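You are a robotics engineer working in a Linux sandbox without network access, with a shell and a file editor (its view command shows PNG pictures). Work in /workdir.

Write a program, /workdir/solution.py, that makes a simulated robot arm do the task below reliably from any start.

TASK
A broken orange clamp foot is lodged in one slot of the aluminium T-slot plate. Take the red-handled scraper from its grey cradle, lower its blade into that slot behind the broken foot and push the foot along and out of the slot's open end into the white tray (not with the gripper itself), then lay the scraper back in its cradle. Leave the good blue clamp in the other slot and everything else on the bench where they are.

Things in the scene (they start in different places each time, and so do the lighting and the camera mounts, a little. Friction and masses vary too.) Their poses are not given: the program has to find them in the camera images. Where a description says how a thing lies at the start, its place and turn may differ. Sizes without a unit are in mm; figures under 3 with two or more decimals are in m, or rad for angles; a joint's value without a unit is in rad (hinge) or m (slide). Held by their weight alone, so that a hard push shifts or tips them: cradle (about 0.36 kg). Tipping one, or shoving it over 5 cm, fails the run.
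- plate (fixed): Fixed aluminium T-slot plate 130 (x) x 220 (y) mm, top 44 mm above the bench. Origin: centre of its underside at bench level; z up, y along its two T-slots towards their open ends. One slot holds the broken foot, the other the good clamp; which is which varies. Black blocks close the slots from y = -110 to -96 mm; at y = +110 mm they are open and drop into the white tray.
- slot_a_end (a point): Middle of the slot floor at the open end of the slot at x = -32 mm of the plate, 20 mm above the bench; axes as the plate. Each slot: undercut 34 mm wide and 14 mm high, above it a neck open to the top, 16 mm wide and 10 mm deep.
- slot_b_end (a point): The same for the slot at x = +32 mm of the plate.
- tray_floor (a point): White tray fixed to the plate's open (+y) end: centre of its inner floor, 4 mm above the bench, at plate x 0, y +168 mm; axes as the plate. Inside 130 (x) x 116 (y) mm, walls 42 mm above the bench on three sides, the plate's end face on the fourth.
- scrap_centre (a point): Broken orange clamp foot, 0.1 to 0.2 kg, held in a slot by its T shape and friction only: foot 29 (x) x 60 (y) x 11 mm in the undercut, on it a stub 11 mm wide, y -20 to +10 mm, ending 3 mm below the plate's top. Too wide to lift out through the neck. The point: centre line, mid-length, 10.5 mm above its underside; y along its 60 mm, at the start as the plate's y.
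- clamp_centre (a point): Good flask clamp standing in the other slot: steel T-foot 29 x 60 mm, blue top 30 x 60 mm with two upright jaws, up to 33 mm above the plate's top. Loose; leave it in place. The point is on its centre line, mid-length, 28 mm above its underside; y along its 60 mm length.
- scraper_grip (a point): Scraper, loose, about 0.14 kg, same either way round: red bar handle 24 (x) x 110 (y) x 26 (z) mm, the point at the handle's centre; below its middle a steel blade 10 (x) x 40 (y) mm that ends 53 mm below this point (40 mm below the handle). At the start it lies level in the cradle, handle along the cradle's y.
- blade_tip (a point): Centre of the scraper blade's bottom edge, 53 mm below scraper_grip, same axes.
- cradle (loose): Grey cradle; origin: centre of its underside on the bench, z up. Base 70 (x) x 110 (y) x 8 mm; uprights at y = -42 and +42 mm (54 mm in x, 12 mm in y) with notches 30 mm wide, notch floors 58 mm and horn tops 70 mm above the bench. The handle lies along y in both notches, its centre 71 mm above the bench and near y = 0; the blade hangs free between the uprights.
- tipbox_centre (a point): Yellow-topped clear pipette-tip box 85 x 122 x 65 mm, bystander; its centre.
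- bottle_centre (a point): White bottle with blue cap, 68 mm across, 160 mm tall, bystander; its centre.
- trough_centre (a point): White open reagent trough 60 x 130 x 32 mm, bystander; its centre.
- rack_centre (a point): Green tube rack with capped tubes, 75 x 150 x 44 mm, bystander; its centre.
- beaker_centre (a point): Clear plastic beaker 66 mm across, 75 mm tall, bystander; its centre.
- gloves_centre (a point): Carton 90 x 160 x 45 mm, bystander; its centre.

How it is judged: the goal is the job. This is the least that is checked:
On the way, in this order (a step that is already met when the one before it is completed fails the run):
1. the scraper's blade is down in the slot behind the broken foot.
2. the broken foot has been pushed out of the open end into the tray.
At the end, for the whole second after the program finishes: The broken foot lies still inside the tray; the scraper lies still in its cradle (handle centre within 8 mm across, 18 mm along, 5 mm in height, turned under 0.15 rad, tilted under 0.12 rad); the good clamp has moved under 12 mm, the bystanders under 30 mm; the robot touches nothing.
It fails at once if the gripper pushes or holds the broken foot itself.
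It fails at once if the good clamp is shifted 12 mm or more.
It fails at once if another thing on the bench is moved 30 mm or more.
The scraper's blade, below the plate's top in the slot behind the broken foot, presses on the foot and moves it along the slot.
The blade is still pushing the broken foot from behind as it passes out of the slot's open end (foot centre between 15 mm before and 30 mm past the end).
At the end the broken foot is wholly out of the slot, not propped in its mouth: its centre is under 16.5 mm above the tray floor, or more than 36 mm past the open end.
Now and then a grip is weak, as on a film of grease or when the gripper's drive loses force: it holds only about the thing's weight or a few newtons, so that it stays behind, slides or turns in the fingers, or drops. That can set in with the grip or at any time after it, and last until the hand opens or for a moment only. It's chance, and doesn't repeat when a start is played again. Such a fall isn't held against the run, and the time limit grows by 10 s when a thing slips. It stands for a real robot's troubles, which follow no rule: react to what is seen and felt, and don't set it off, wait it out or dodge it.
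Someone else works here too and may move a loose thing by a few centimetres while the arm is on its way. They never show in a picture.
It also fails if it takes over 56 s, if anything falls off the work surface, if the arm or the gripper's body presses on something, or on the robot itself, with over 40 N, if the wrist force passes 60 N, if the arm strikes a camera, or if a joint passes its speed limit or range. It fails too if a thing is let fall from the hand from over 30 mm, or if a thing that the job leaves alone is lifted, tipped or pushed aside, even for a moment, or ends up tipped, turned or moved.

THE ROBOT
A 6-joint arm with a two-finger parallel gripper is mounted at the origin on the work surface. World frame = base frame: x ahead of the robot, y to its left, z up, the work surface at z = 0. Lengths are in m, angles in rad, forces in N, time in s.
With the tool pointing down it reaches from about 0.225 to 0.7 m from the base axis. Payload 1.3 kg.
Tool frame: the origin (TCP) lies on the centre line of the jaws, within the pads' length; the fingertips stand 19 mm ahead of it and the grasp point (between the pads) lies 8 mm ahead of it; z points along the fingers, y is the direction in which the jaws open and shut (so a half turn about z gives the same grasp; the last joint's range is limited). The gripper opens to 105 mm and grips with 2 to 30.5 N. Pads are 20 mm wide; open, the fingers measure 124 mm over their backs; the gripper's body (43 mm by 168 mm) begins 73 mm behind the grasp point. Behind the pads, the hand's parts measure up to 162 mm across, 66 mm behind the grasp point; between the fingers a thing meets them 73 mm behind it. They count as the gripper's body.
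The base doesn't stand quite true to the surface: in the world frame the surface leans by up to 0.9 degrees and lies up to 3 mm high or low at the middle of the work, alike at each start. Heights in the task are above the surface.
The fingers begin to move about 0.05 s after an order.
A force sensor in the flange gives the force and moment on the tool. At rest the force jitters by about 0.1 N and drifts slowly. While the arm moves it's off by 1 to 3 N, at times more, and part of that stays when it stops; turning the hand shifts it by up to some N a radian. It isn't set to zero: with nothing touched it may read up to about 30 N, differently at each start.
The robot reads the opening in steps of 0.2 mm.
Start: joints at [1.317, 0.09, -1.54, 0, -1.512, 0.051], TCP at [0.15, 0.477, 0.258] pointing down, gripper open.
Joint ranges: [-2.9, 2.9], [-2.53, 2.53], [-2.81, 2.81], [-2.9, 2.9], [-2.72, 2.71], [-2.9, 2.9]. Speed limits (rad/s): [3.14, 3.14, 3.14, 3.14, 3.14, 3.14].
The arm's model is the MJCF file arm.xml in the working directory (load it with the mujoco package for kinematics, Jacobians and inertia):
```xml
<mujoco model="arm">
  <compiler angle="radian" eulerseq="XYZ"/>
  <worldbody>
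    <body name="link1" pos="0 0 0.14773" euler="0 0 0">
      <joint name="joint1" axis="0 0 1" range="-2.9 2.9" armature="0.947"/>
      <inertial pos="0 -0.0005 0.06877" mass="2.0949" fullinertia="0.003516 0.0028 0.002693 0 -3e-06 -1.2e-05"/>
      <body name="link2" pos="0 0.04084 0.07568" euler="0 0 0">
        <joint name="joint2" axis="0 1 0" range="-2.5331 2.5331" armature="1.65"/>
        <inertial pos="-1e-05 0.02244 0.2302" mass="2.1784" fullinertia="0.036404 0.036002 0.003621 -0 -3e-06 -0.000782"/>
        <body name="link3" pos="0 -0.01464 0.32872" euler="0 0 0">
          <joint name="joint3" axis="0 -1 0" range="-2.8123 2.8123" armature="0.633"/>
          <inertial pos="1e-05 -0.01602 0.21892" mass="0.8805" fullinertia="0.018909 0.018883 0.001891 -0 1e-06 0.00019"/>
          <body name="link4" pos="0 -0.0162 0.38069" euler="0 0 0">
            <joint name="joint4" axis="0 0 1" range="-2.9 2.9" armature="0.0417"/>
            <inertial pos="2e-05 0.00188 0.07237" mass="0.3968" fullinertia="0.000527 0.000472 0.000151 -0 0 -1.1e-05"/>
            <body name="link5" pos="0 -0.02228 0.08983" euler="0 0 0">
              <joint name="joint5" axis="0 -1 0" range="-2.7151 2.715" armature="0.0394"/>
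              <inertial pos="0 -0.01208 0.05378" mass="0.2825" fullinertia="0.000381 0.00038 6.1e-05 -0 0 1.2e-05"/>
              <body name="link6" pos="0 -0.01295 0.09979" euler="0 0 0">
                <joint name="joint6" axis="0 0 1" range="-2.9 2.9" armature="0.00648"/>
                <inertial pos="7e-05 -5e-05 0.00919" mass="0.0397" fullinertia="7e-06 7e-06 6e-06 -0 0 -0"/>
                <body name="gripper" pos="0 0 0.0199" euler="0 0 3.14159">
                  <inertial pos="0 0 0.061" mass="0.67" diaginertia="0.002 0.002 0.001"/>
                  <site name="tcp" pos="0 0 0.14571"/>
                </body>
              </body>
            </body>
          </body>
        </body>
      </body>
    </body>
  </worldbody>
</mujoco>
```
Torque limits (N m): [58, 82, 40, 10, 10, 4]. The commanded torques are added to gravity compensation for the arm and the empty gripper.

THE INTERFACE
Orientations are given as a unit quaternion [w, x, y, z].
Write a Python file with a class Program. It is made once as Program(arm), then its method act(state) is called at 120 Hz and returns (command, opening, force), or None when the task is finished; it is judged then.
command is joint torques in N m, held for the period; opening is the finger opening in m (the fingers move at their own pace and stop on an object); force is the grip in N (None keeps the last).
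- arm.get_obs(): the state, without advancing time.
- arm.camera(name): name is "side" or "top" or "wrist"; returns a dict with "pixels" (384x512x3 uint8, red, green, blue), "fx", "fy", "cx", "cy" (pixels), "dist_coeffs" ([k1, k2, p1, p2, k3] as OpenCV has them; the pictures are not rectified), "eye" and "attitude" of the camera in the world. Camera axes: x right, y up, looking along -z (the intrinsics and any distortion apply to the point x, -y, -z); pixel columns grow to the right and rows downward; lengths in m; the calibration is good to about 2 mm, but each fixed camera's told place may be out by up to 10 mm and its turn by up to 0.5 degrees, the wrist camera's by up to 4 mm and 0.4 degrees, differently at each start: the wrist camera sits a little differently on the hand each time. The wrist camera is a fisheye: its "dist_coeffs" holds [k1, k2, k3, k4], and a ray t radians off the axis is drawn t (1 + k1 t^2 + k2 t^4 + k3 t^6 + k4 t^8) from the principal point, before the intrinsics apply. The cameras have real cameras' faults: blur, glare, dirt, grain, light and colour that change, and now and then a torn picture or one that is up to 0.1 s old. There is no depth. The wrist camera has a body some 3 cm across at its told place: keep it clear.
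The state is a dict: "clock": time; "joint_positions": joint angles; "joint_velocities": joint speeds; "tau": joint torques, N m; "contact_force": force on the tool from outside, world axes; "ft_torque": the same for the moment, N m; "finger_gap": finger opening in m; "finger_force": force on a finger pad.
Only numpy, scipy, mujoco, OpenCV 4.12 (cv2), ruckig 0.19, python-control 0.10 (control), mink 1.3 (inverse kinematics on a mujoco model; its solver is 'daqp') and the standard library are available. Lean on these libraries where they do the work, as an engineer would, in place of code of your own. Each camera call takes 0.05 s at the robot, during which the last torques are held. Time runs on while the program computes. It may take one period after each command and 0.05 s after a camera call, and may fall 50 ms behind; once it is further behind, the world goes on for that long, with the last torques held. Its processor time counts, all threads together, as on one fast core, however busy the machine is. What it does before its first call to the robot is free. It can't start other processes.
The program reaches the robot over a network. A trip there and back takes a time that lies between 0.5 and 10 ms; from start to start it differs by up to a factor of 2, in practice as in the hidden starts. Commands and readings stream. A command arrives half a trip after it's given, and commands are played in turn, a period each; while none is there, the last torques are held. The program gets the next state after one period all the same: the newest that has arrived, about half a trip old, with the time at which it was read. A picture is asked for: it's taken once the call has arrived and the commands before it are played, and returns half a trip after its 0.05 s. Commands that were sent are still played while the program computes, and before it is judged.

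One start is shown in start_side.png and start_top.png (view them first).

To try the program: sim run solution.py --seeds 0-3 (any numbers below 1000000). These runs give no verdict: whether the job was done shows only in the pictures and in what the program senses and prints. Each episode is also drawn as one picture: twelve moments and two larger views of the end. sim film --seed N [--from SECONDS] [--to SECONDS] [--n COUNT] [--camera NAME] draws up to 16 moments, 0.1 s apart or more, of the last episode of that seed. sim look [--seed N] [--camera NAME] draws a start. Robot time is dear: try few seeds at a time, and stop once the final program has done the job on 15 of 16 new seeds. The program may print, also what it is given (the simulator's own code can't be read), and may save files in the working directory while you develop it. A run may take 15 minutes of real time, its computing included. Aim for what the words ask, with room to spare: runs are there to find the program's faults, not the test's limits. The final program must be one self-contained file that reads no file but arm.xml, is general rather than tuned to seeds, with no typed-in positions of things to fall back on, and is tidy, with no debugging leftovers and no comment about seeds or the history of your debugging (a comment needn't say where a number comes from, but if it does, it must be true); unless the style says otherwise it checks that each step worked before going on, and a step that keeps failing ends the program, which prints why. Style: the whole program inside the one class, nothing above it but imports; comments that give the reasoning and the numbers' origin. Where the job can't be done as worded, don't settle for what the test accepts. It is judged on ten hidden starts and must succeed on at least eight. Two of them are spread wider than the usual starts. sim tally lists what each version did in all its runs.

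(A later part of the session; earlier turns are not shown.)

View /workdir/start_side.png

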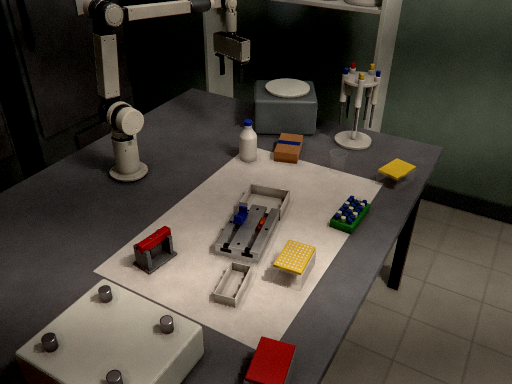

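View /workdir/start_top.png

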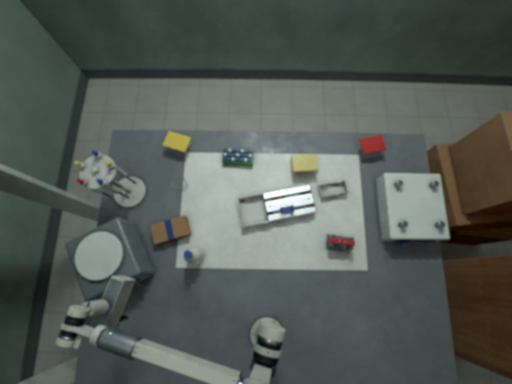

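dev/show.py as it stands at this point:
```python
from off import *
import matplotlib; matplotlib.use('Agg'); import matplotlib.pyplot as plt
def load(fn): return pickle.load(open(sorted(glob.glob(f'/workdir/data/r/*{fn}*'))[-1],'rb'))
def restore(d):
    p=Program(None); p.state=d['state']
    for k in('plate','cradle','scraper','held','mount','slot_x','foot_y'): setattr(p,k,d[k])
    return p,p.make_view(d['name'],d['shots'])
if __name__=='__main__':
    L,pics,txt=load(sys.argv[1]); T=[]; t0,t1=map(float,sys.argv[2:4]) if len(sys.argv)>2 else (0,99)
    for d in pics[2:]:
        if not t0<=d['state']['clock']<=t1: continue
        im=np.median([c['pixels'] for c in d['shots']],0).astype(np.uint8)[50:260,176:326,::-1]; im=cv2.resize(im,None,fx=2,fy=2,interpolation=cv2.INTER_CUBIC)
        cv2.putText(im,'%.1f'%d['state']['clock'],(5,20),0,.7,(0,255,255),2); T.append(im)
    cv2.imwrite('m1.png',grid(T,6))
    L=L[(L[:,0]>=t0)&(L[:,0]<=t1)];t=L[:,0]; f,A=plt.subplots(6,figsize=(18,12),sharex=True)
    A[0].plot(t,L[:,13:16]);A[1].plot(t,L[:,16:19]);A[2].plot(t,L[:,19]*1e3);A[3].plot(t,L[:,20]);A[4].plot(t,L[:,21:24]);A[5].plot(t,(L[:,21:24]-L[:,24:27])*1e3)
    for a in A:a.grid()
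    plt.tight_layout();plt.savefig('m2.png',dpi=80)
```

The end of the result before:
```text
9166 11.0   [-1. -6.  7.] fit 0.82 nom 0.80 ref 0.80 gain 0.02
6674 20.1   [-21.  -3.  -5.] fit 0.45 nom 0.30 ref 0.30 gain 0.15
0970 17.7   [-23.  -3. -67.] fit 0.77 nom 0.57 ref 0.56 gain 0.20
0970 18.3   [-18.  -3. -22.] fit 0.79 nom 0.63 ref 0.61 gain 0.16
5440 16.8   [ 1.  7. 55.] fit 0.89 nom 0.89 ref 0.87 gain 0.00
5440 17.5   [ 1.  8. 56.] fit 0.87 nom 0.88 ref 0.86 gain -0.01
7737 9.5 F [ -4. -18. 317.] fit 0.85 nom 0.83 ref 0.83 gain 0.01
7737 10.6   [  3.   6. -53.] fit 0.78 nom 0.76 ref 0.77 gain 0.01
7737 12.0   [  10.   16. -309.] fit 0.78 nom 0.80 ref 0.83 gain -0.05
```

```bash
cd /workdir; cat > dev/t17.py <<'E'
from show import *
import os
def mk(feat,thr,kern):
    def find_rivets(self, view, pose):
        x, y = np.meshgrid(np.arange(-7, 8) / 1e3, np.arange(-12, 13) / 1e3)
        found = []
        for rivet in self.RIVETS:
            pixels = self.project(view, self.apply(pose, rivet + np.dstack([x, y, 0 * x])))
            red = self.sample(getattr(view,feat), pixels)
            around = cv2.morphologyEx(red, cv2.MORPH_CLOSE, np.ones(kern, np.uint8))
            hole = (around - red)[3:-3]
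            if hole.max() > thr and self.sample(view.clear, pixels[12, 7]) > .5:
                core = np.maximum(hole - .6 * hole.max(), 0)
                found.append((view, rivet, np.average(pixels[3:-3].reshape(-1, 2), 0, core.ravel())))
        return found
    return find_rivets
V={'cur':Program.find_rivets,'shade':mk('shade',.1,(13,1)),'sh2':mk('shade',.1,(11,11)),'gb':mk('gb',.15,(13,1))}
res={k:[] for k in V}; ids=[]
for fn in sorted(glob.glob('data/r/*')):
    L,pics,txt=pickle.load(open(fn,'rb')); ref={}
    for d in pics:
        if d['held'] is None: ref={}; continue
        if abs(d['state']['finger_gap']-.024)>.0015: continue
        p,v=restore(d); im=cv2.GaussianBlur(d['shots'][0]['pixels'].astype(np.float32),(0,0),.7); v.gb=-np.log(im[...,1:].mean(2)+15)
        nom=p.pose(z=-p.GRIP_DEPTH,yaw=-np.pi/2); p.held=nom; row=[]
        for k,f in V.items():
            Program.find_rivets=f; fit,o=p.find_in_hand(v); c=p.relative(ref.get(k,nom),fit)[[1,2,4]]*1e3
            n=len(p.find_rivets(v,v.hand@fit))
            if k in ref: res[k].append(np.r_[c,n])
            row.append(np.r_[c,n].round()); first=k not in ref; ref.setdefault(k,fit)
        if max(max(np.hypot(*r[:2])/(8 if first else 4.5),abs(r[2])/130) for r in row)>1: print(fn[-8:-4],round(d['state']['clock'],1),'F' if first else ' ',*row)
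for k in V: a=np.abs(res[k]); print(k,len(a),np.percentile(a[:,:3],[50,90,97],axis=0).round(1).tolist(),a[:,3].mean())
E
python dev/t17.py
```

```text
3342 14.9   [ 1.  2. 17.  2.] [ 2.  1. 89.  2.] [ 2.  6. 14.  2.] [ 2.  4. 19.  2.]
3342 16.9   [ 0.  1. 15.  2.] [  5. -11. 548.   2.] [ 2.  4. 30.  2.] [ 1.  3. 23.  2.]
3342 19.1   [ -0.   1. -10.   2.] [  6. -15. 628.   2.] [ -0.  -3. 101.   2.] [-1. -1. 32.  2.]
3342 24.7 F [ 0.  0. -1.  2.] [  6. -16. 579.   1.] [ 1. -2. -9.  2.] [ 1. -0. -9.  2.]
3342 25.8   [ -1.  -1. -25.   2.] [  -2.    5. -317.    2.] [ -0.   3. -96.   2.] [ -1.  -1. -51.   2.]
3342 27.5   [ 0. -0.  5.  2.] [   5.   15. -613.    2.] [  1.   2. -23.   2.] [  1.   1. -32.   2.]
3972 11.6   [ 0. -0. 30.  2.] [ -2.  -6. 171.   2.] [ -1.  -6. 178.   2.] [-1. -3. 94.  2.]
3972 15.2   [ 1.  1. 42.  2.] [ -1.  -4. 162.   2.] [ -1.  -4. 166.   2.] [ 0. -1. 89.  2.]
3972 16.8   [ 1.  1. 30.  2.] [ -1.  -5. 149.   2.] [ -1.  -4. 149.   2.] [-0. -2. 85.  2.]
3972 19.0   [ 1.  1. 31.  2.] [ -1.  -3. 149.   2.] [ -1.  -4. 145.   2.] [ 0. -0. 84.  2.]
4909 21.2   [   1.   -0. -140.    2.] [   2.   -1. -112.    2.] [   1.   -2. -101.    2.] [   1.   -1. -109.    2.]
9067 19.8   [ 1.  1. 33.  2.] [ 2.  3. 28.  2.] [ 3.  4. 26.  2.] [ 2.  3. 33.  2.]
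5925 25.3   [-0. -1. -8.  2.] [   2.    2. -131.    2.] [   2.    2. -114.    2.] [   2.    2. -119.    2.]
3856 9.6 F [ -2.  -4. -13.   2.] [  -0.   -0. -132.    2.] [  -0.   -0. -129.    2.] [ -1.  -2. -71.   2.]
3856 29.0   [  0.   1. -23.   2.] [   3.    4. -116.    2.] [   3.    4. -100.    2.] [  2.   3. -93.   2.]
2174 9.8 F [-2. -6. 33.  2.] [   9.    3. -239.    1.] [ -3. -11. 127.   2.] [ -2.  -4. -57.   2.]
2174 10.8   [ 0.  0. 14.  2.] [ -4.  -8. 152.   2.] [ -2.  -1. -71.   2.] [-2. -4. 25.  2.]
4650 10.2 F [-2. -5.  5.  2.] [-4. -8. -6.  2.] [-4. -8.  6.  2.] [-4. -8. -1.  2.]
4650 13.2   [ -0.   0. -19.   2.] [ -4.  -5. -34.   2.] [ -1.  -1. -35.   2.] [ -1.  -1. -19.   2.]
6065 10.1 F [-2. -6. 63.  2.] [   5.   32. -639.    0.] [  0.  -3. -65.   2.] [ -1.  -2. -41.   2.]
6065 11.2   [  1.   2. -11.   2.] [ 15. -29. 593.   2.] [ 1.  1. 92.  2.] [ 1.  1. 25.  2.]
6065 13.2   [ -1.   1. -98.   2.] [ 16. -34. 527.   2.] [ -3.  -3. -22.   2.] [ -2.  -3. -35.   2.]
6065 16.8   [  1.   3. -32.   2.] [ 16. -32. 560.   2.] [-2. -2. 73.  2.] [-0. -1.  3.  2.]
6065 18.4   [  1.   2. -24.   2.] [ 15. -32. 562.   2.] [-2. -2. 48.  2.] [-0. -1. -3.  2.]
6065 20.7   [ -0.   1. -15.   2.] [ 15. -31. 510.   2.] [-2. -2. 48.  2.] [ -1.  -2. -14.   2.]
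6065 21.8   [  1.   3. -20.   2.] [ 16. -30. 570.   2.] [-1. -1. 43.  2.] [ 0. -1. 22.  2.]
6065 22.9   [ -0.   2. -68.   2.] [ 15. -34. 510.   2.] [ -3.  -3. -41.   2.] [ -2.  -3. -41.   2.]
6065 24.9   [ 2.  3. -6.  2.] [ 16. -27. 611.   2.] [  1.   2. 116.   2.] [ 2.  2. 40.  2.]
6226 23.7   [ -2.  -2. -17.   2.] [ -6.  -5. -24.   2.] [ -6.  -5. -22.   2.] [ -6.  -5. -36.   2.]
9166 11.0   [-1. -6.  7.  2.] [-0. -6. 30.  2.] [-0. -5. -3.  2.] [  1.  -4. -19.   2.]
9166 20.2   [ 0.  0. 10.  2.] [ -2.  -4. 167.   2.] [ -3.  -6. 197.   2.] [ -1.  -3. 121.   2.]
9166 29.2   [  3.  -2. -30.   2.] [  0.  -6. 170.   1.] [  1.  -7. 177.   1.] [  1.  -5. 113.   1.]
9166 30.2   [  3.  -3. -16.   2.] [  1.  -6. 111.   1.] [  2.  -6. 102.   1.] [ 2. -5. 66.  1.]
9166 32.1   [  2.  -2. -42.   2.] [ -1. -10. 174.   2.] [ -1. -10.  89.   2.] [ -0.  -9. 121.   1.]
4993 10.2 F [-3. -7.  5.  2.] [  -4.   -6. -143.    2.] [-4. -8. -2.  2.] [  -4.   -6. -107.    2.]
4993 16.7   [ 1. -0. 19.  2.] [  2.   1. 146.   2.] [ 2.  1. 15.  2.] [  3.   2. 115.   2.]
4993 17.3   [ 6. -1. 17.  2.] [  6.   1. 123.   2.] [ 7.  2. -8.  2.] [ 7.  2. 92.  2.]
6674 11.2   [ 1.  2. 29.  2.] [  3.  -7. 352.   2.] [-1. -4. 32.  2.] [ 1.  1. 19.  2.]
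6674 13.0   [  0.   1. -34.   2.] [  -2.    3. -190.    2.] [  -3.    0. -146.    2.] [  -2.    0. -108.    2.]
6674 16.7   [ 2.  4. 34.  2.] [  1.   5. -86.   2.] [  0.   3. -25.   2.] [  1.   4. -17.   2.]
6674 17.9   [ 2.  3. 36.  2.] [   2.    7. -121.    2.] [  0.   3. -21.   2.] [  2.   4. -21.   2.]
6674 20.1   [-21.  -3.  -5.   0.] [ -21.    3. -482.    1.] [ -18.    1. -570.    1.] [ -22.   -6. -336.    1.]
6674 32.4   [  -3.   -3. -101.    2.] [  -4.   -5. -120.    2.] [ -3.  -3. -99.   2.] [ -3.  -5. -82.   2.]
0970 17.7   [-23.  -3. -67.   1.] [-22.  -2. -59.   1.] [-22.  -3. -31.   1.] [-22.  -2. -59.   1.]
0970 18.3   [-18.  -3. -22.   1.] [-17.  -3.  -1.   1.] [-18.  -3. -45.   1.] [-18.  -3. -55.   1.]
7438 9.8 F [-2. -5. 38.  2.] [   1.    8. -273.    2.] [ -3. -11. 149.   2.] [ -3.  -4. -51.   2.]
7438 10.8   [ 0.  0. 12.  2.] [ -1.  -9. 178.   1.] [ -2.  -1. -97.   2.] [-2. -4. 32.  2.]
7438 34.0 F [-3. -5. 26.  2.] [   5.   11. -462.    2.] [ -3. -11. 118.   2.] [ -4.  -5. -71.   2.]
7438 35.1   [ -1.  -1. -29.   2.] [  1. -21. 434.   1.] [ -2.  -0. -84.   2.] [-0. -2. 11.  2.]
7438 36.7   [ -1.  -0. -83.   2.] [ -1. -22. 420.   2.] [  -2.    3. -109.    2.] [-1. -2. 26.  2.]
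7438 40.3   [  1.   3. -32.   2.] [ -0. -16. 491.   2.] [  1.   6. -86.   2.] [ 2.  1. 94.  2.]
7438 41.9   [  2.   3. -21.   2.] [  0. -16. 490.   2.] [  2.   7. -91.   2.] [ 2.  2. 94.  2.]
7438 44.2   [  1.   2. -49.   2.] [ -0. -16. 463.   2.] [   2.    7. -124.    2.] [ 1.  1. 75.  2.]
7438 45.4   [  2.   3. -13.   2.] [  0. -15. 488.   2.] [  2.   7. -93.   2.] [  2.   2. 106.   2.]
7438 46.4   [ -0.   1. -53.   2.] [ -1. -20. 444.   2.] [  -1.    4. -132.    2.] [-0. -1. 49.  2.]
7438 48.5   [  1.   2. -19.   2.] [  0. -13. 387.   2.] [   3.    8. -134.    2.] [ 3.  3. 26.  2.]
5440 16.8   [ 1.  7. 55.  2.] [ 1.  7. 70.  2.] [ 1.  7. 67.  2.] [ 1.  7. 71.  2.]
5440 17.5   [ 1.  8. 56.  2.] [ 1.  7. 71.  2.] [ 1.  8. 69.  2.] [ 1.  7. 67.  2.]
7148 22.0   [ 3.  3. 83.  2.] [ 4.  4. 62.  2.] [ 3.  4. 87.  2.] [ 4.  4. 58.  2.]
7269 13.1   [ 2.  1. 72.  2.] [ 5.  5. 18.  2.] [5. 6. 6. 2.] [ 4.  4. 40.  2.]
7269 16.7   [ 3.  2. 88.  2.] [ 5.  6. 51.  2.] [ 6.  6. 43.  2.] [ 4.  4. 69.  2.]
7269 18.2   [ 3.  2. 87.  2.] [ 5.  6. 49.  2.] [ 6.  6. 43.  2.] [ 4.  4. 64.  2.]
7269 20.5   [ 2.  1. 97.  2.] [ 5.  6. 51.  2.] [ 6.  7. 41.  2.] [ 4.  4. 68.  2.]
7269 21.7   [ 3.  2. 98.  2.] [ 6.  6. 57.  2.] [ 6.  7. 46.  2.] [ 5.  4. 74.  2.]
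7269 22.7   [ 2.  1. 63.  2.] [ 5.  5. -1.  2.] [  5.   5. -10.   2.] [ 4.  3. 30.  2.]
0402 10.7   [ 0. -1.  6.  2.] [  5.   4. -45.   2.] [   6.    6. -124.    2.] [  3.   2. -45.   2.]
0402 12.0   [ 0. -1. -9.  2.] [  5.   4. -16.   2.] [   5.    6. -151.    2.] [2. 0. 0. 2.]
0402 15.6   [ 1. -0. 16.  2.] [  7.   7. -19.   2.] [   8.    8. -132.    2.] [  5.   4. -11.   2.]
0402 17.5   [ 1. -0. -3.  2.] [  7.   7. -21.   2.] [   8.    8. -139.    2.] [  5.   4. -16.   2.]
0402 19.8   [  0.  -1. -23.   2.] [  5.   5. -41.   2.] [   6.    7. -182.    2.] [  4.   3. -37.   2.]
0402 21.0   [2. 0. 2. 2.] [ 7.  8. -8.  2.] [   8.    9. -134.    2.] [  5.   5. -11.   2.]
0402 22.0   [ -0.  -2. -38.   2.] [  4.   3. -45.   2.] [   4.    5. -180.    2.] [  3.   2. -69.   2.]
0402 24.2   [-2. -4. 17.  2.] [ 0. -4. 22.  2.] [ -1.  -1. -75.   2.] [-1. -5.  9.  2.]
9658 9.9 F [ -2.  -3. -24.   2.] [  3. -21. 543.   1.] [  -2.   -1. -159.    2.] [ -2.  -4. -33.   2.]
9658 11.0   [ -1.  -1. -19.   2.] [   0.   12. -542.    2.] [-1. -3.  4.  2.] [ -1.  -2. -31.   2.]
9658 12.6   [0. 0. 8. 2.] [   4.   15. -549.    2.] [ 1. -2. 66.  2.] [-0. -1. 12.  2.]
9658 16.3   [ 1.  1. 44.  2.] [   7.   16. -506.    2.] [ 1. -1. 89.  2.] [ 1.  1. 30.  2.]
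9658 18.1   [ 1.  1. 51.  2.] [   7.   16. -523.    2.] [  1.  -2. 110.   2.] [ 1.  1. 21.  2.]
9658 20.4   [ 1.  0. 51.  2.] [   7.   18. -618.    2.] [  1.  -2. 104.   2.] [1. 1. 7. 2.]
9658 21.6   [ 1.  1. 56.  2.] [   9.   17. -516.    2.] [  2.  -1. 123.   2.] [ 1.  1. 26.  2.]
9658 22.6   [-0. -0.  7.  2.] [   6.   15. -549.    2.] [ 1. -2. 98.  2.] [ -0.  -0. -17.   2.]
9658 24.6   [ 1.  1. 18.  2.] [   7.   19. -534.    2.] [  1.  -1. 135.   2.] [ 1.  2. 43.  2.]
1342 20.2   [ 3.  3. 63.  2.] [ 3.  4. 99.  2.] [ 2.  3. 85.  2.] [ 2.  3. 95.  2.]
3824 24.0   [ 1.  0. 83.  2.] [  0.   5. -11.   2.] [ 1.  3. 87.  2.] [ 1.  3. 45.  2.]
4456 10.3 F [-2. -6. 42.  2.] [   0.   -1. -152.    2.] [ -0.  -4. -15.   2.] [ -1.  -3. -99.   2.]
4456 16.9   [ 2.  2. 43.  2.] [  0.  -1. 176.   2.] [  1.   0. 101.   2.] [  1.  -0. 138.   2.]
4456 18.2   [ 2.  2. 41.  2.] [  0.  -2. 175.   2.] [ 0.  1. 86.  2.] [  1.  -0. 137.   2.]
4456 20.5   [1. 2. 5. 2.] [ -0.  -3. 160.   2.] [-1. -0. 51.  2.] [ -0.  -1. 117.   2.]
4456 21.7   [ 2.  3. 41.  2.] [  0.  -2. 185.   2.] [ 1.  1. 86.  2.] [  1.  -0. 142.   2.]
4456 22.7   [ 1.  1. 13.  2.] [ -0.  -2. 133.   2.] [-0. -1. 92.  2.] [ -0.  -1. 102.   2.]
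4456 24.8   [-1. -1.  7.  2.] [-2. -4. 87.  2.] [-3. -4. 69.  2.] [-2. -4. 90.  2.]
5895 24.5   [ 0.  0. 20.  2.] [ 2.  5. 53.  2.] [ 2.  4. 68.  2.] [ 1.  3. 29.  2.]
7737 9.5 F [ -4. -18. 317.   1.] [-3. -5. 18.  2.] [-2. -5. 35.  2.] [-2. -4. 27.  2.]
7737 10.6   [  3.   6. -53.   2.] [-0. -2. 32.  2.] [  8.  10. -10.   2.] [ 0. -0. 23.  2.]
7737 12.0   [  10.   16. -309.    2.] [4. 6. 6. 2.] [   8.   13. -240.    2.] [3. 4. 5. 2.]
7737 18.8 F [-1. -3. 38.  2.] [-1. -3. 68.  2.] [   4.   20. -429.    2.] [-1. -3. 39.  2.]
7737 20.2   [  0.   0. -62.   2.] [-0. -1. 54.  2.] [  5. -11. 131.   2.] [  0.   1. -59.   2.]
7737 22.1   [  0.   1. -56.   2.] [ 0.  0. 44.  2.] [  5. -13. 162.   2.] [  1.   2. -62.   2.]
7737 25.6   [  1.   1. -69.   2.] [  1.   2. -70.   2.] [  5.  -3. -24.   2.] [  2.   3. -76.   2.]
7737 26.7   [  0.   1. -79.   2.] [ 0.  1. 66.  2.] [5. 0. 9. 2.] [  2.   4. -82.   2.]
7737 28.5   [  0.   0. -61.   2.] [   0.    1. -206.    2.] [  4. -25. 279.   2.] [  -0.    0. -163.    2.]
cur 269 [[0.7, 1.0, 22.2], [2.0, 2.6, 63.4], [2.8, 3.4, 88.2]] 1.9851301115241635
shade 269 [[1.3, 1.8, 44.2], [5.3, 10.2, 393.2], [15.3, 21.9, 549.0]] 1.962825278810409
sh2 269 [[1.2, 1.6, 43.1], [3.4, 5.8, 110.7], [6.5, 8.3, 165.7]] 1.970260223048327
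gb 269 [[1.0, 1.3, 29.5], [2.5, 3.7, 83.9], [4.6, 4.7, 117.3]] 1.966542750929368
```

```bash
cd /workdir; python - <<'E'
s=open('dev/t17.py').read()
a=s.index('def mk');b=s.index('res={k')
s=s[:a]+'''def mk(mode):
    def find_rivets(self, view, pose):
        x, y = np.meshgrid(np.arange(-7, 8) / 1e3, np.arange(-12, 13) / 1e3)
        found = []
        for rivet in self.RIVETS:
            pixels = self.project(view, self.apply(pose, rivet + np.dstack([x, y, 0 * x])))
            red = self.sample(view.paint, pixels)
            around = cv2.morphologyEx(red, cv2.MORPH_CLOSE, np.ones((13, 1), np.uint8))
            hole = (around - red)[3:-3]
            sh=self.sample(view.shade, pixels); br=(cv2.morphologyEx(sh, cv2.MORPH_CLOSE, np.ones((13, 1), np.uint8))-sh)[3:-3]
            if mode==1: hole=hole*(br>.03)
            if mode==2: hole=hole*np.clip(br/.1,0,1)
            lim=.2*max(around.max(), .1)
            if mode==3: lim=max(lim,.06)
            if hole.max() > lim and self.sample(view.clear, pixels[12, 7]) > .5:
                core = np.maximum(hole - .6 * hole.max(), 0)
                found.append((view, rivet, np.average(pixels[3:-3].reshape(-1, 2), 0, core.ravel())))
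        return found
    return find_rivets
V={'cur':Program.find_rivets,'m1':mk(1),'m2':mk(2),'m3':mk(3)}
'''+s[b:]
open('dev/t17.py','w').write(s)
E
python dev/t17.py
cat > dev/t18.py <<'E'
from show import *
L,pics,txt=load('787737');T=[]
for d in pics:
    if d['held'] is None or d['state']['clock']>13: continue
    p,v=restore(d); nom=p.pose(z=-p.GRIP_DEPTH,yaw=-np.pi/2)
    for f,k in((v.paint,500),(v.red,255)):
        im=cv2.cvtColor(cv2.resize(np.clip(f*k,0,255).astype(np.uint8),None,fx=4,fy=4),8)
        for _,r,u in p.find_rivets(v,v.hand@nom): cv2.circle(im,tuple((u*4+1.5).astype(int).tolist()),2,(0,0,255),-1); cv2.circle(im,tuple((p.project(v,p.apply(v.hand@nom,r))*4+1.5).astype(int).tolist()),2,(0,255,0),-1)
        T.append(im[600:1040,820:1100])
cv2.imwrite('m1.png',grid(T,6))
E
python dev/t18.py
```

View /workdir/m1.png

```text
3972 20.4   [1. 2. 8. 2.] [  3.   4. -54.   2.] [  3.   5. -53.   2.] [1. 2. 8. 2.]
4909 21.2   [   1.   -0. -140.    2.] [   1.   -0. -139.    2.] [   1.   -0. -135.    2.] [   1.   -0. -140.    2.]
9166 11.0   [-1. -6.  7.  2.] [-1. -7. 46.  2.] [ 0. -6. 44.  2.] [-1. -6.  7.  2.]
9166 29.2   [  3.  -2. -30.   2.] [ 2. -3. -2.  2.] [  1.  -5. 108.   1.] [  3.  -2. -30.   2.]
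9166 30.2   [  3.  -3. -16.   2.] [ 3. -2.  7.  2.] [ 1. -6. 78.  1.] [  3.  -3. -16.   2.]
9166 32.1   [  2.  -2. -42.   2.] [ 2. -3. 13.  2.] [-0. -7. 64.  2.] [  2.  -2. -42.   2.]
4993 17.3   [ 6. -1. 17.  2.] [ 6. -1. 48.  2.] [ 6. -0. 75.  2.] [ 6. -1. 17.  2.]
6674 20.1   [-21.  -3.  -5.   0.] [-21.  -3. -17.   0.] [-21.  -3. -28.   0.] [-21.  -3.  -5.   0.]
0970 17.7   [-23.  -3. -67.   1.] [-23.  -3. -66.   1.] [-23.  -2. -69.   1.] [-23.  -3. -67.   1.]
0970 18.3   [-18.  -3. -22.   1.] [-18.  -3. -21.   1.] [-18.  -3. -23.   1.] [-18.  -3. -22.   1.]
5440 16.8   [ 1.  7. 55.  2.] [ 1.  7. 55.  2.] [ 1.  7. 55.  2.] [ 1.  7. 55.  2.]
5440 17.5   [ 1.  8. 56.  2.] [ 1.  8. 56.  2.] [ 1.  8. 56.  2.] [ 1.  8. 56.  2.]
7737 9.5 F [ -4. -18. 317.   1.] [-2. -6. 76.  2.] [-3. -6. 11.  2.] [ -4. -18. 317.   1.]
7737 10.6   [  3.   6. -53.   2.] [-0. -0. 83.  2.] [ -0.  -0. 116.   2.] [  3.   6. -53.   2.]
7737 12.0   [  10.   16. -309.    2.] [  4.   6. -66.   2.] [4. 6. 4. 2.] [  10.   16. -309.    2.]
cur 269 [[0.7, 1.0, 22.2], [2.0, 2.6, 63.4], [2.8, 3.4, 88.2]] 1.9851301115241635
m1 269 [[0.7, 1.0, 22.2], [2.1, 2.7, 63.1], [2.8, 3.4, 96.9]] 1.9776951672862453
m2 269 [[0.7, 1.0, 23.2], [2.1, 2.8, 69.1], [2.8, 4.2, 108.3]] 1.9591078066914498
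m3 269 [[0.7, 1.0, 22.2], [2.0, 2.6, 63.4], [2.8, 3.4, 88.2]] 1.9851301115241635
```

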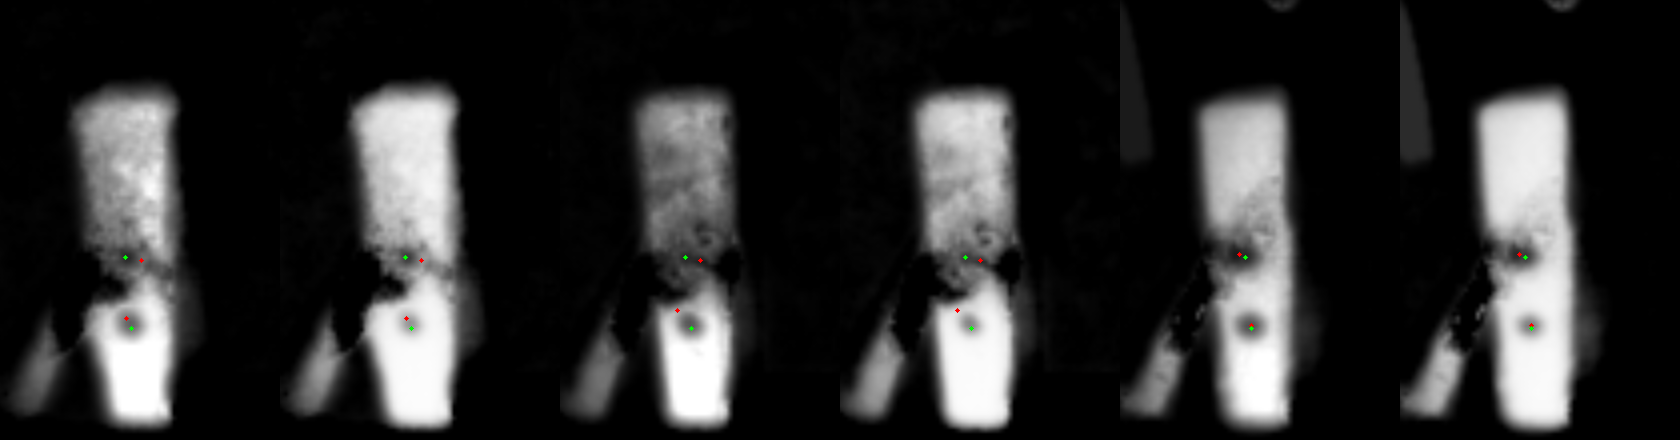

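```bash
cd /workdir; python - <<'E'
s=open('solution.py').read()
def R(a,b):
    global s
    assert s.count(a)==1,a
    s=s.replace(a,b)
R('''            red = self.sample(view.paint, pixels)
            around = cv2.morphologyEx(red, cv2.MORPH_CLOSE, np.ones((13, 1), np.uint8))
            hole = (around - red)[3:-3]
            if hole.max() > .2 * max(around.max(), .1) and''','''            red, shade = self.sample(view.paint, pixels), self.sample(view.shade, pixels)
            red_around, shade_around = (cv2.morphologyEx(patch, cv2.MORPH_CLOSE, np.ones((13, 1), np.uint8))
                                        for patch in (red, shade))
            # A deep shadow makes holes in the red too, but only a rivet is lighter than the paint.
            hole = ((red_around - red) * (shade_around - shade > .03))[3:-3]
            if hole.max() > .2 * max(red_around.max(), .1) and''')
open('solution.py','w').write(s)
E
awk 'length>115{print FILENAME":"FNR": "length}' solution.py; python -m pyflakes solution.py 2>&1|head; sim run solution.py --seeds 300-307
```

```text
seed 300: ran (30.82 s, 0.41 s of it while the program computed)
  peaks (forces smoothed over 0.04 s; joint_speed as a share of its limit): {'wrist_N': 4.35, 'joint_speed': 0.77}
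  printed:
      5.8 s  the foot is at x +32, y +23 mm on the plate
     21.4 s  the foot is in the tray, centre 46 mm past the end
     29.3 s  the scraper is in its cradle: +0.2 mm across, +0.1 mm along, turned -0.01 rad
seed 301: ran (31.07 s, 0.47 s of it while the program computed)
  peaks (forces smoothed over 0.04 s; joint_speed as a share of its limit): {'wrist_N': 4.76, 'joint_speed': 0.77}
  printed:
      5.6 s  the foot is at x +32, y +26 mm on the plate
     21.7 s  the foot is in the tray, centre 44 mm past the end
     29.5 s  the scraper is in its cradle: +0.4 mm across, -0.6 mm along, turned +0.00 rad
seed 302: ran (30.73 s, 0.5 s of it while the program computed)
  peaks (forces smoothed over 0.04 s; joint_speed as a share of its limit): {'wrist_N': 4.26, 'joint_speed': 0.77}
  printed:
      5.7 s  the foot is at x -32, y +10 mm on the plate
     21.1 s  the foot is in the tray, centre 46 mm past the end
     29.2 s  the scraper is in its cradle: -0.1 mm across, -1.0 mm along, turned +0.00 rad
seed 303: ran (31.47 s, 0.44 s of it while the program computed)
  peaks (forces smoothed over 0.04 s; joint_speed as a share of its limit): {'wrist_N': 3.92, 'joint_speed': 0.77}
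  printed:
      5.9 s  the foot is at x +32, y +12 mm on the plate
     21.9 s  the foot is in the tray, centre 44 mm past the end
     29.9 s  the scraper is in its cradle: +0.3 mm across, -2.5 mm along, turned +0.00 rad
seed 304: ran (31.07 s, 0.46 s of it while the program computed)
  peaks (forces smoothed over 0.04 s; joint_speed as a share of its limit): {'wrist_N': 3.77, 'joint_speed': 0.77}
  printed:
      5.8 s  the foot is at x -32, y +35 mm on the plate
     21.4 s  the foot is in the tray, centre 44 mm past the end
     29.5 s  the scraper is in its cradle: +0.5 mm across, -0.7 mm along, turned -0.01 rad
seed 305: ran (31.27 s, 0.42 s of it while the program computed)
  peaks (forces smoothed over 0.04 s; joint_speed as a share of its limit): {'wrist_N': 4.14, 'joint_speed': 0.77}
  printed:
      5.9 s  the foot is at x +32, y +34 mm on the plate
     21.7 s  the foot is in the tray, centre 46 mm past the end
     29.8 s  the scraper is in its cradle: +0.0 mm across, -1.3 mm along, turned +0.00 rad
seed 306: ran (30.9 s, 0.47 s of it while the program computed)
  peaks (forces smoothed over 0.04 s; joint_speed as a share of its limit): {'wrist_N': 4.51, 'joint_speed': 0.77}
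  printed:
      5.7 s  the foot is at x +32, y +25 mm on the plate
     21.2 s  the foot is in the tray, centre 46 mm past the end
     29.4 s  the scraper is in its cradle: +0.2 mm across, -0.4 mm along, turned +0.00 rad
seed 307: ran (31.82 s, 1.0 s of it while the program computed)
  peaks (forces smoothed over 0.04 s; joint_speed as a share of its limit): {'wrist_N': 4.6, 'joint_speed': 0.77}
  printed:
      5.6 s  the foot is at x +32, y -1 mm on the plate
     21.9 s  the foot is in the tray, centre 46 mm past the end
     30.2 s  the scraper is in its cradle: +0.3 mm across, +3.5 mm along, turned +0.01 rad
seed 300 drawn, picture: /workdir/pics/film_83_300.png
seed 301 drawn, picture: /workdir/pics/film_83_301.png
seed 302 drawn, picture: /workdir/pics/film_83_302.png
seed 303 drawn, picture: /workdir/pics/film_83_303.png
seed 304 drawn, picture: /workdir/pics/film_83_304.png
seed 305 drawn, picture: /workdir/pics/film_83_305.png
seed 306 drawn, picture: /workdir/pics/film_83_306.png
seed 307 drawn, picture: /workdir/pics/film_83_307.png
8 run
```

```bash
cd /workdir; sim run solution.py --seeds 308-315
```

```text
seed 308: ran (35.83 s, 0.6 s of it while the program computed)
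  peaks (forces smoothed over 0.04 s; joint_speed as a share of its limit): {'wrist_N': 4.27, 'joint_speed': 0.77}
  printed:
      5.7 s  the foot is at x -32, y +1 mm on the plate
     10.7 s  trying again: the scraper stayed behind
     26.1 s  the foot is in the tray, centre 44 mm past the end
     34.3 s  the scraper is in its cradle: -0.3 mm across, -1.5 mm along, turned +0.01 rad
seed 309: ran (30.77 s, 0.46 s of it while the program computed)
  peaks (forces smoothed over 0.04 s; joint_speed as a share of its limit): {'wrist_N': 4.46, 'joint_speed': 0.77}
  printed:
      5.8 s  the foot is at x -32, y +27 mm on the plate
     21.3 s  the foot is in the tray, centre 44 mm past the end
     29.2 s  the scraper is in its cradle: -0.1 mm across, -0.3 mm along, turned +0.01 rad
seed 310: ran (31.73 s, 0.67 s of it while the program computed)
  peaks (forces smoothed over 0.04 s; joint_speed as a share of its limit): {'wrist_N': 4.21, 'joint_speed': 0.77}
  printed:
      5.8 s  the foot is at x -32, y +10 mm on the plate
     22.2 s  the foot is in the tray, centre 44 mm past the end
     30.2 s  the scraper is in its cradle: +0.8 mm across, -0.1 mm along, turned -0.00 rad
seed 311: ran (30.99 s, 0.56 s of it while the program computed)
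  peaks (forces smoothed over 0.04 s; joint_speed as a share of its limit): {'wrist_N': 4.39, 'joint_speed': 0.77}
  printed:
      5.8 s  the foot is at x -32, y +34 mm on the plate
     21.2 s  the foot is in the tray, centre 46 mm past the end
     29.4 s  the scraper is in its cradle: +0.6 mm across, +0.1 mm along, turned +0.01 rad
seed 312: ran (30.32 s, 0.42 s of it while the program computed)
  peaks (forces smoothed over 0.04 s; joint_speed as a share of its limit): {'wrist_N': 4.15, 'joint_speed': 0.77}
  printed:
      5.8 s  the foot is at x +32, y +42 mm on the plate
     20.8 s  the foot is in the tray, centre 46 mm past the end
     28.8 s  the scraper is in its cradle: +0.6 mm across, -0.0 mm along, turned +0.00 rad
seed 313: ran (30.96 s, 0.41 s of it while the program computed)
  peaks (forces smoothed over 0.04 s; joint_speed as a share of its limit): {'wrist_N': 3.63, 'joint_speed': 0.77}
  printed:
      5.8 s  the foot is at x +32, y +26 mm on the plate
     21.3 s  the foot is in the tray, centre 44 mm past the end
     29.4 s  the scraper is in its cradle: -0.5 mm across, -0.7 mm along, turned -0.00 rad
seed 314: ran (30.36 s, 0.38 s of it while the program computed)
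  peaks (forces smoothed over 0.04 s; joint_speed as a share of its limit): {'wrist_N': 4.3, 'joint_speed': 0.77}
  printed:
      5.7 s  the foot is at x -32, y +11 mm on the plate
     20.8 s  the foot is in the tray, centre 46 mm past the end
     28.8 s  the scraper is in its cradle: +0.2 mm across, -1.2 mm along, turned -0.01 rad
seed 315: ran (30.52 s, 0.4 s of it while the program computed)
  peaks (forces smoothed over 0.04 s; joint_speed as a share of its limit): {'wrist_N': 5.29, 'joint_speed': 0.77}
  printed:
      5.8 s  the foot is at x -32, y +31 mm on the plate
     21.1 s  the foot is in the tray, centre 46 mm past the end
     29.0 s  the scraper is in its cradle: +0.4 mm across, +2.1 mm along, turned +0.00 rad
seed 308 drawn, picture: /workdir/pics/film_91_308.png
seed 309 drawn, picture: /workdir/pics/film_91_309.png
seed 310 drawn, picture: /workdir/pics/film_91_310.png
seed 311 drawn, picture: /workdir/pics/film_91_311.png
seed 312 drawn, picture: /workdir/pics/film_91_312.png
seed 313 drawn, picture: /workdir/pics/film_91_313.png
seed 314 drawn, picture: /workdir/pics/film_91_314.png
seed 315 drawn, picture: /workdir/pics/film_91_315.png
8 run
```

```bash
cd /workdir; python - <<'E'
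import cv2,glob,numpy as np
for k,rng in enumerate((range(300,308),range(308,316))):
    T=[]
    for s in rng:
        im=cv2.imread(glob.glob(f'pics/film_*_{s}.png')[0])
        w=cv2.resize(im[735:975,200:400],(300,360),interpolation=cv2.INTER_CUBIC); t=cv2.resize(im[800:1000,740:1080],(612,360),interpolation=cv2.INTER_CUBIC)
        x=np.hstack([w,t]); cv2.putText(x,str(s),(5,25),0,.8,(0,255,255),2); T.append(x)
    cv2.imwrite(f'm{k+1}.png',np.vstack([np.hstack(T[i:i+2]) for i in range(0,8,2)]))
E
sim tally; grep -niE "seed|debug|todo" solution.py; grep -n "open(" solution.py
```

View /workdir/m1.png

View /workdir/m2.png

```text
versions 1-8: 45 runs
version 9, dev/rec.py: 3 runs, on seeds 16-18; peak wrist force 5 N, highest fall 2 mm, largest shift of a thing to be left alone 0 mm
version 10, dev/rec.py: 3 runs, on seeds 19-21; peak wrist force 5 N, highest fall 3 mm, largest shift of a thing to be left alone 0 mm
version 11, dev/rec.py: 1 runs, on seeds 14; peak wrist force 5 N, highest fall 54 mm, largest shift of a thing to be left alone 0 mm
version 12, dev/rec.py: 2 runs, on seeds 12,22; peak wrist force 4 N, highest fall 48 mm, largest shift of a thing to be left alone 0 mm
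version 13, dev/rec.py: 1 runs, on seeds 12; peak wrist force 4 N, highest fall 41 mm, largest shift of a thing to be left alone 0 mm
version 14, dev/rec.py: 8 runs, on seeds 100-107; peak wrist force 4 N, highest fall 3 mm, largest shift of a thing to be left alone 0 mm
version 15, solution.py: 8 runs, on seeds 200-207; peak wrist force 5 N, highest fall 3 mm, largest shift of a thing to be left alone 0 mm
version 16, dev/rec.py: 1 runs, on seeds 204; peak wrist force 4 N, highest fall 3 mm, largest shift of a thing to be left alone 0 mm
version 17, dev/rec.py: 1 runs, on seeds 204; peak wrist force 4 N, highest fall 3 mm, largest shift of a thing to be left alone 0 mm
version 18, dev/rec.py: 1 runs, on seeds 204; peak wrist force 4 N, highest fall 2 mm, largest shift of a thing to be left alone 0 mm
version 19, dev/rec.py: 1 runs, on seeds 208; peak wrist force 4 N, highest fall 1 mm, largest shift of a thing to be left alone 0 mm
version 20, solution.py as it stands: 16 runs, on seeds 300-315; peak wrist force 5 N, highest fall 3 mm, largest shift of a thing to be left alone 0 mm
```

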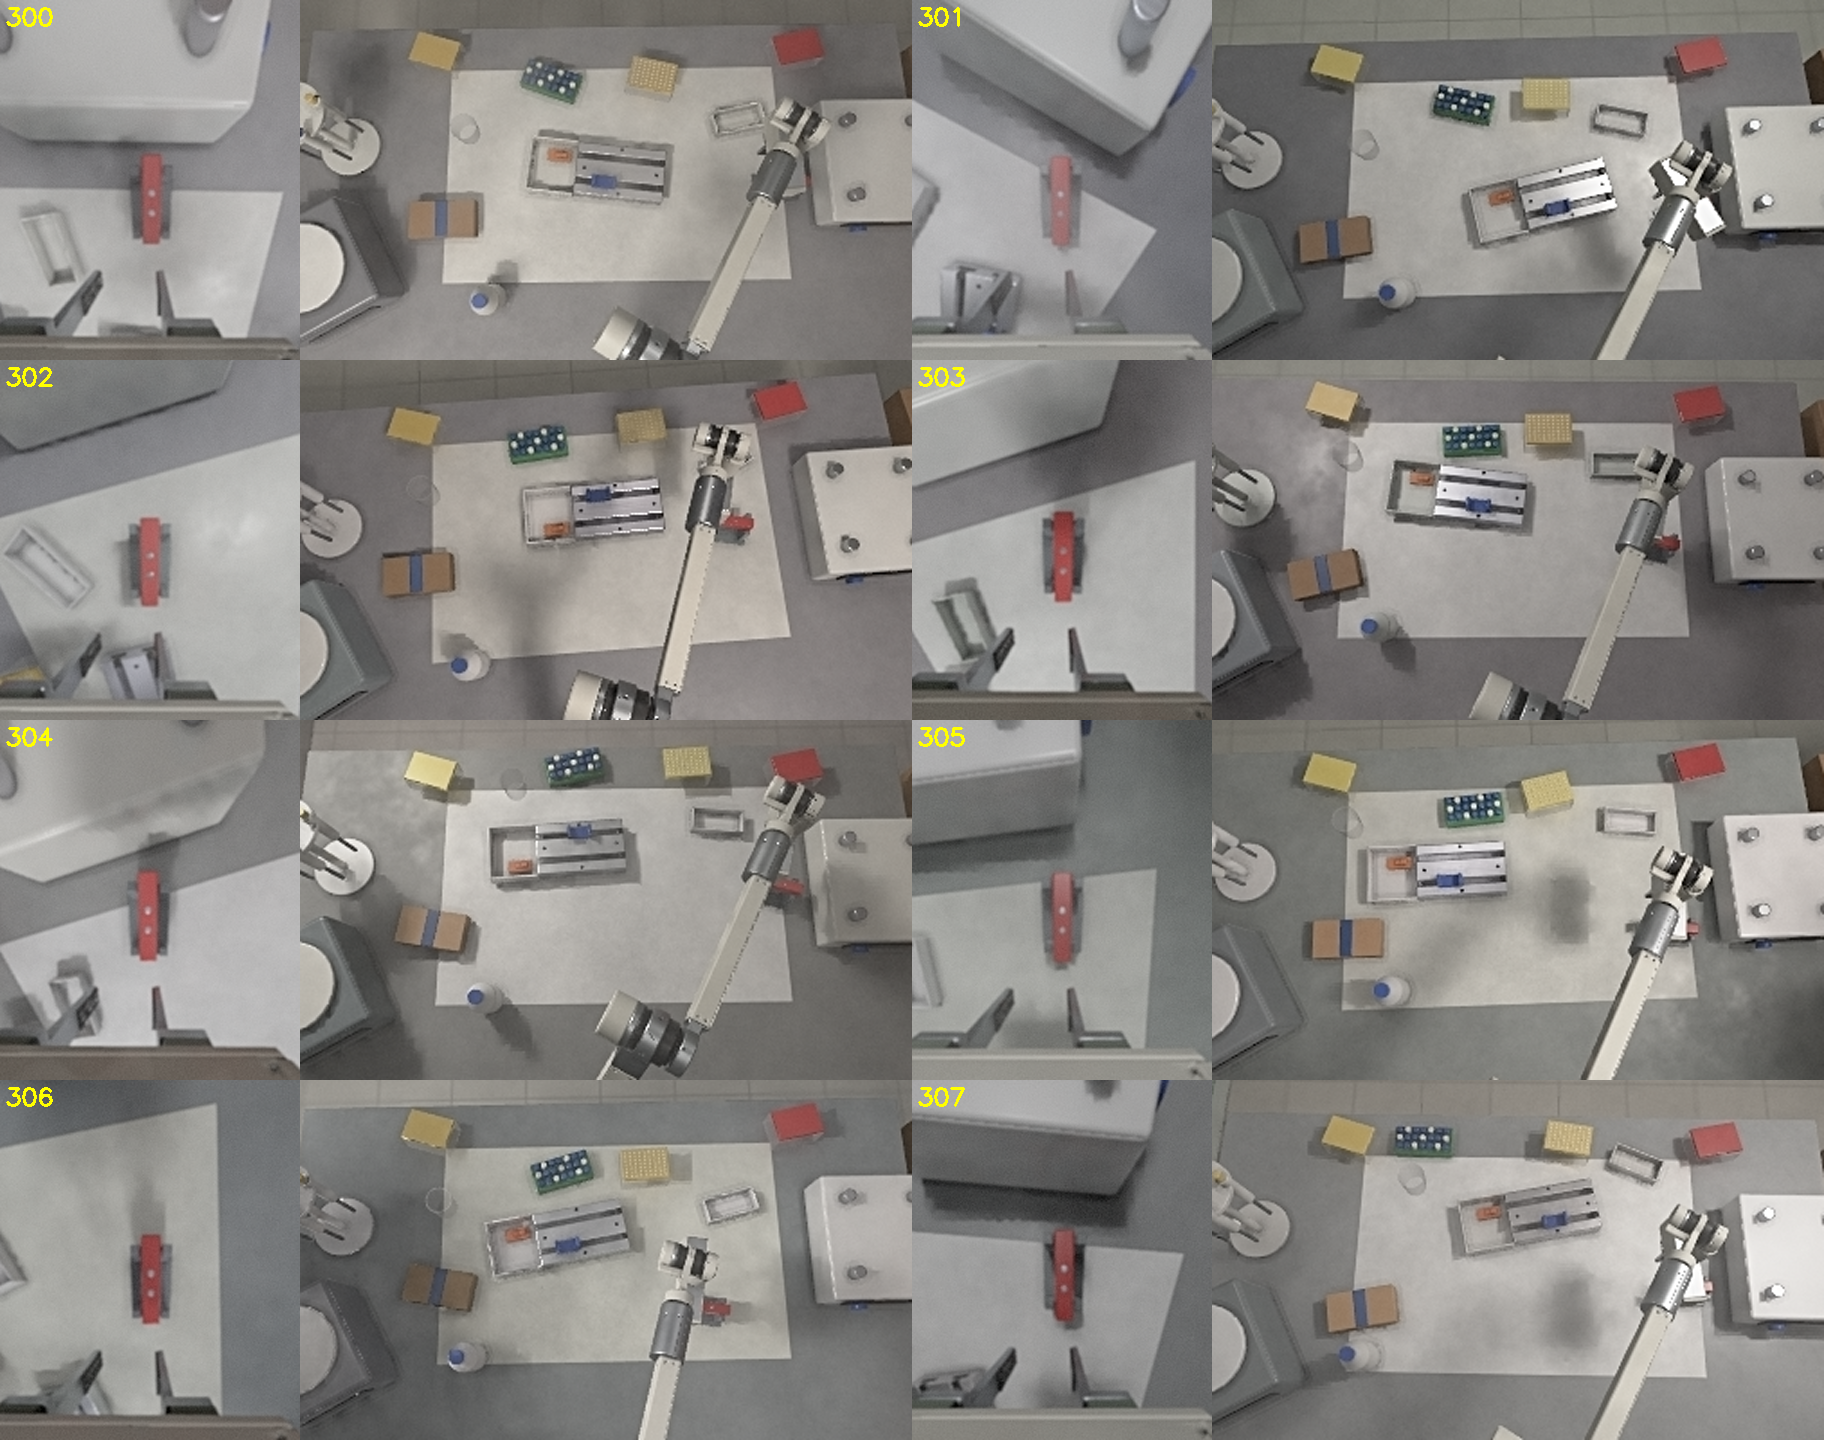

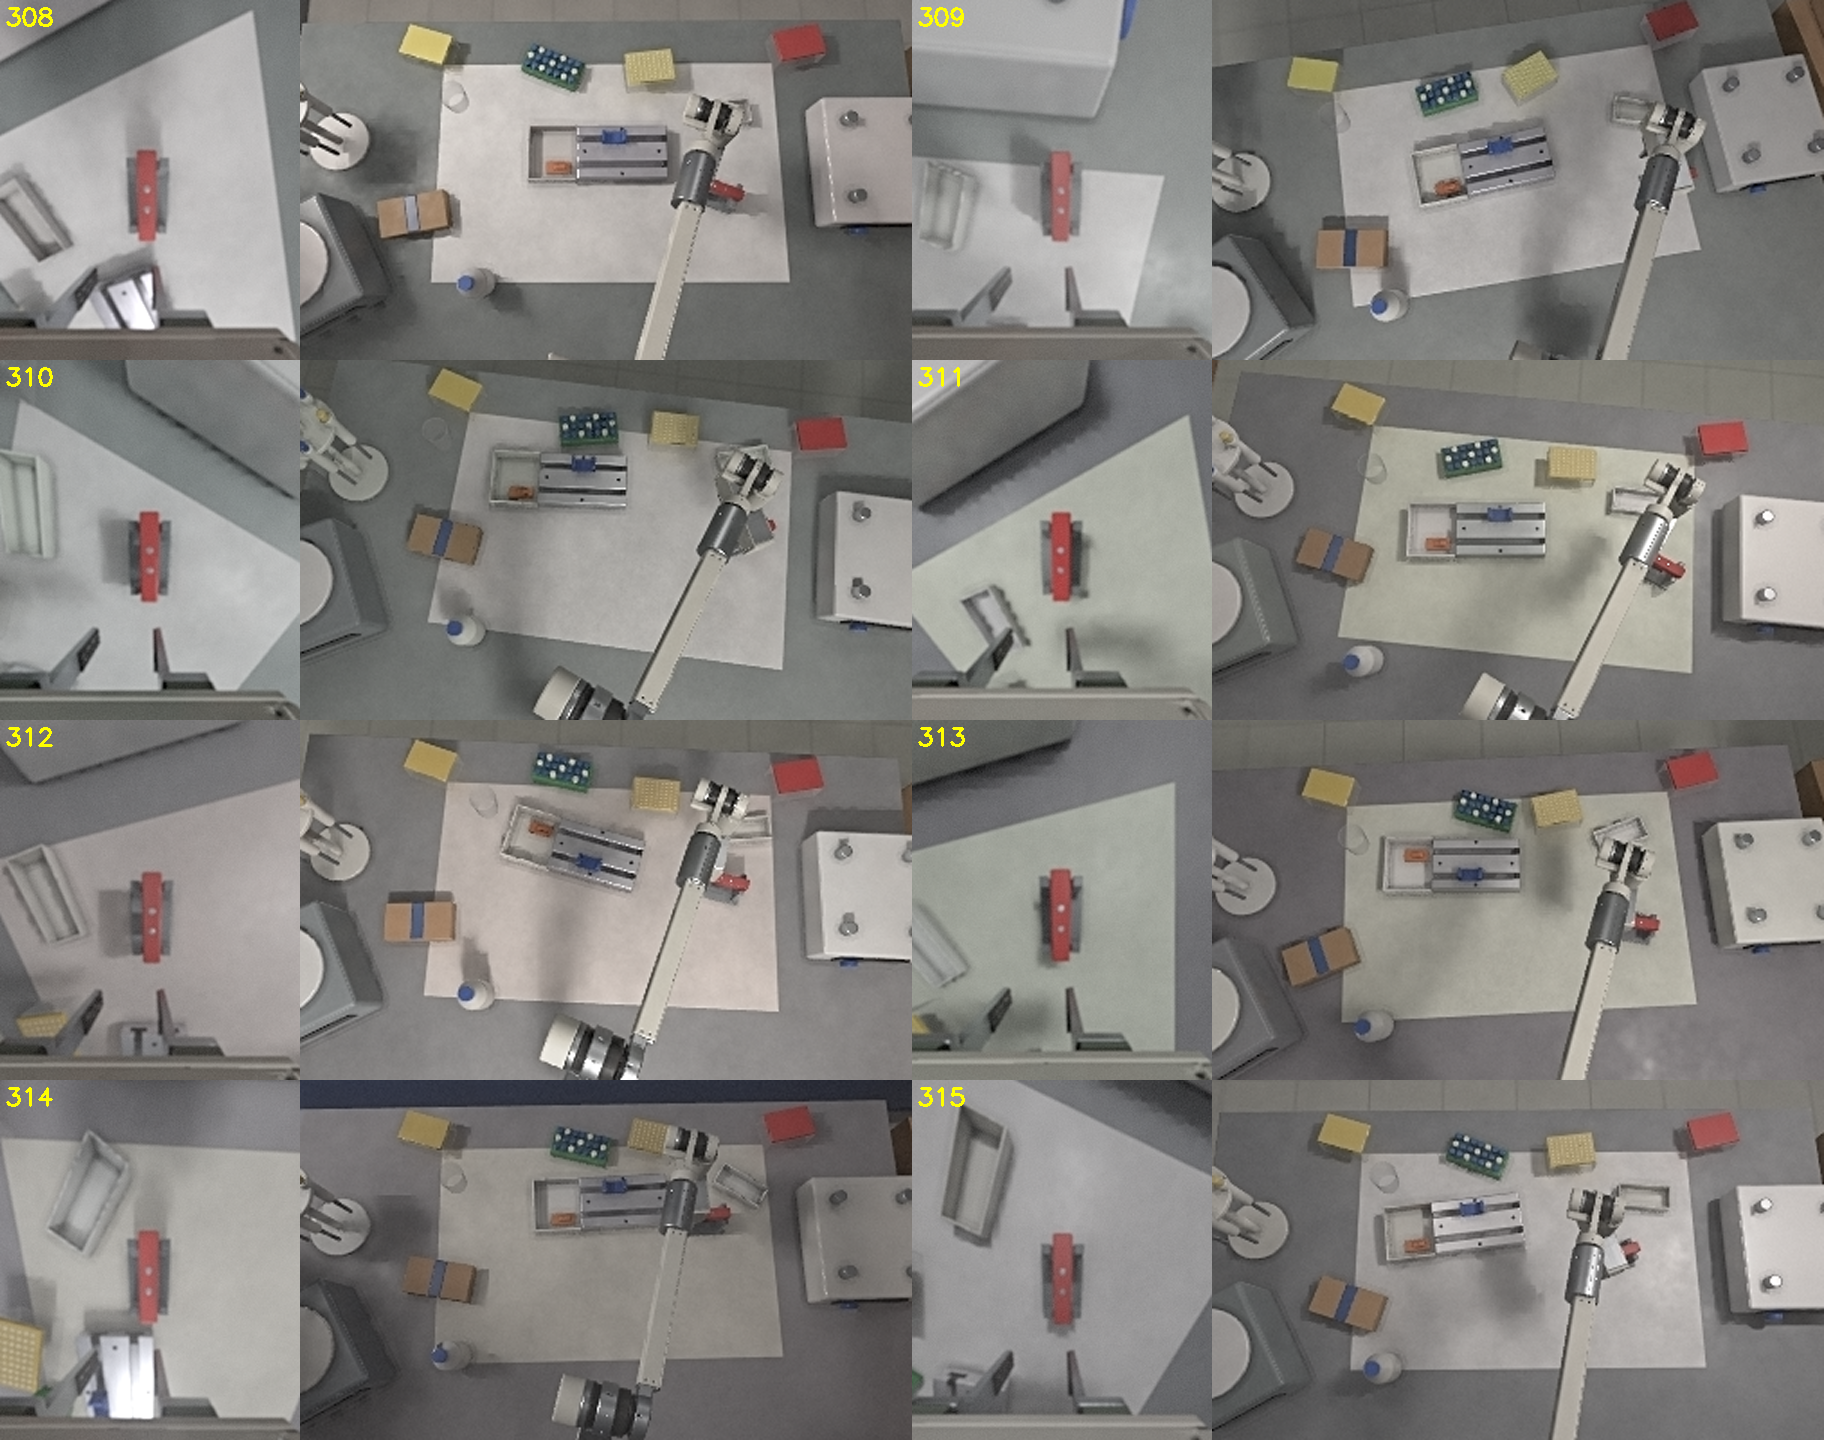

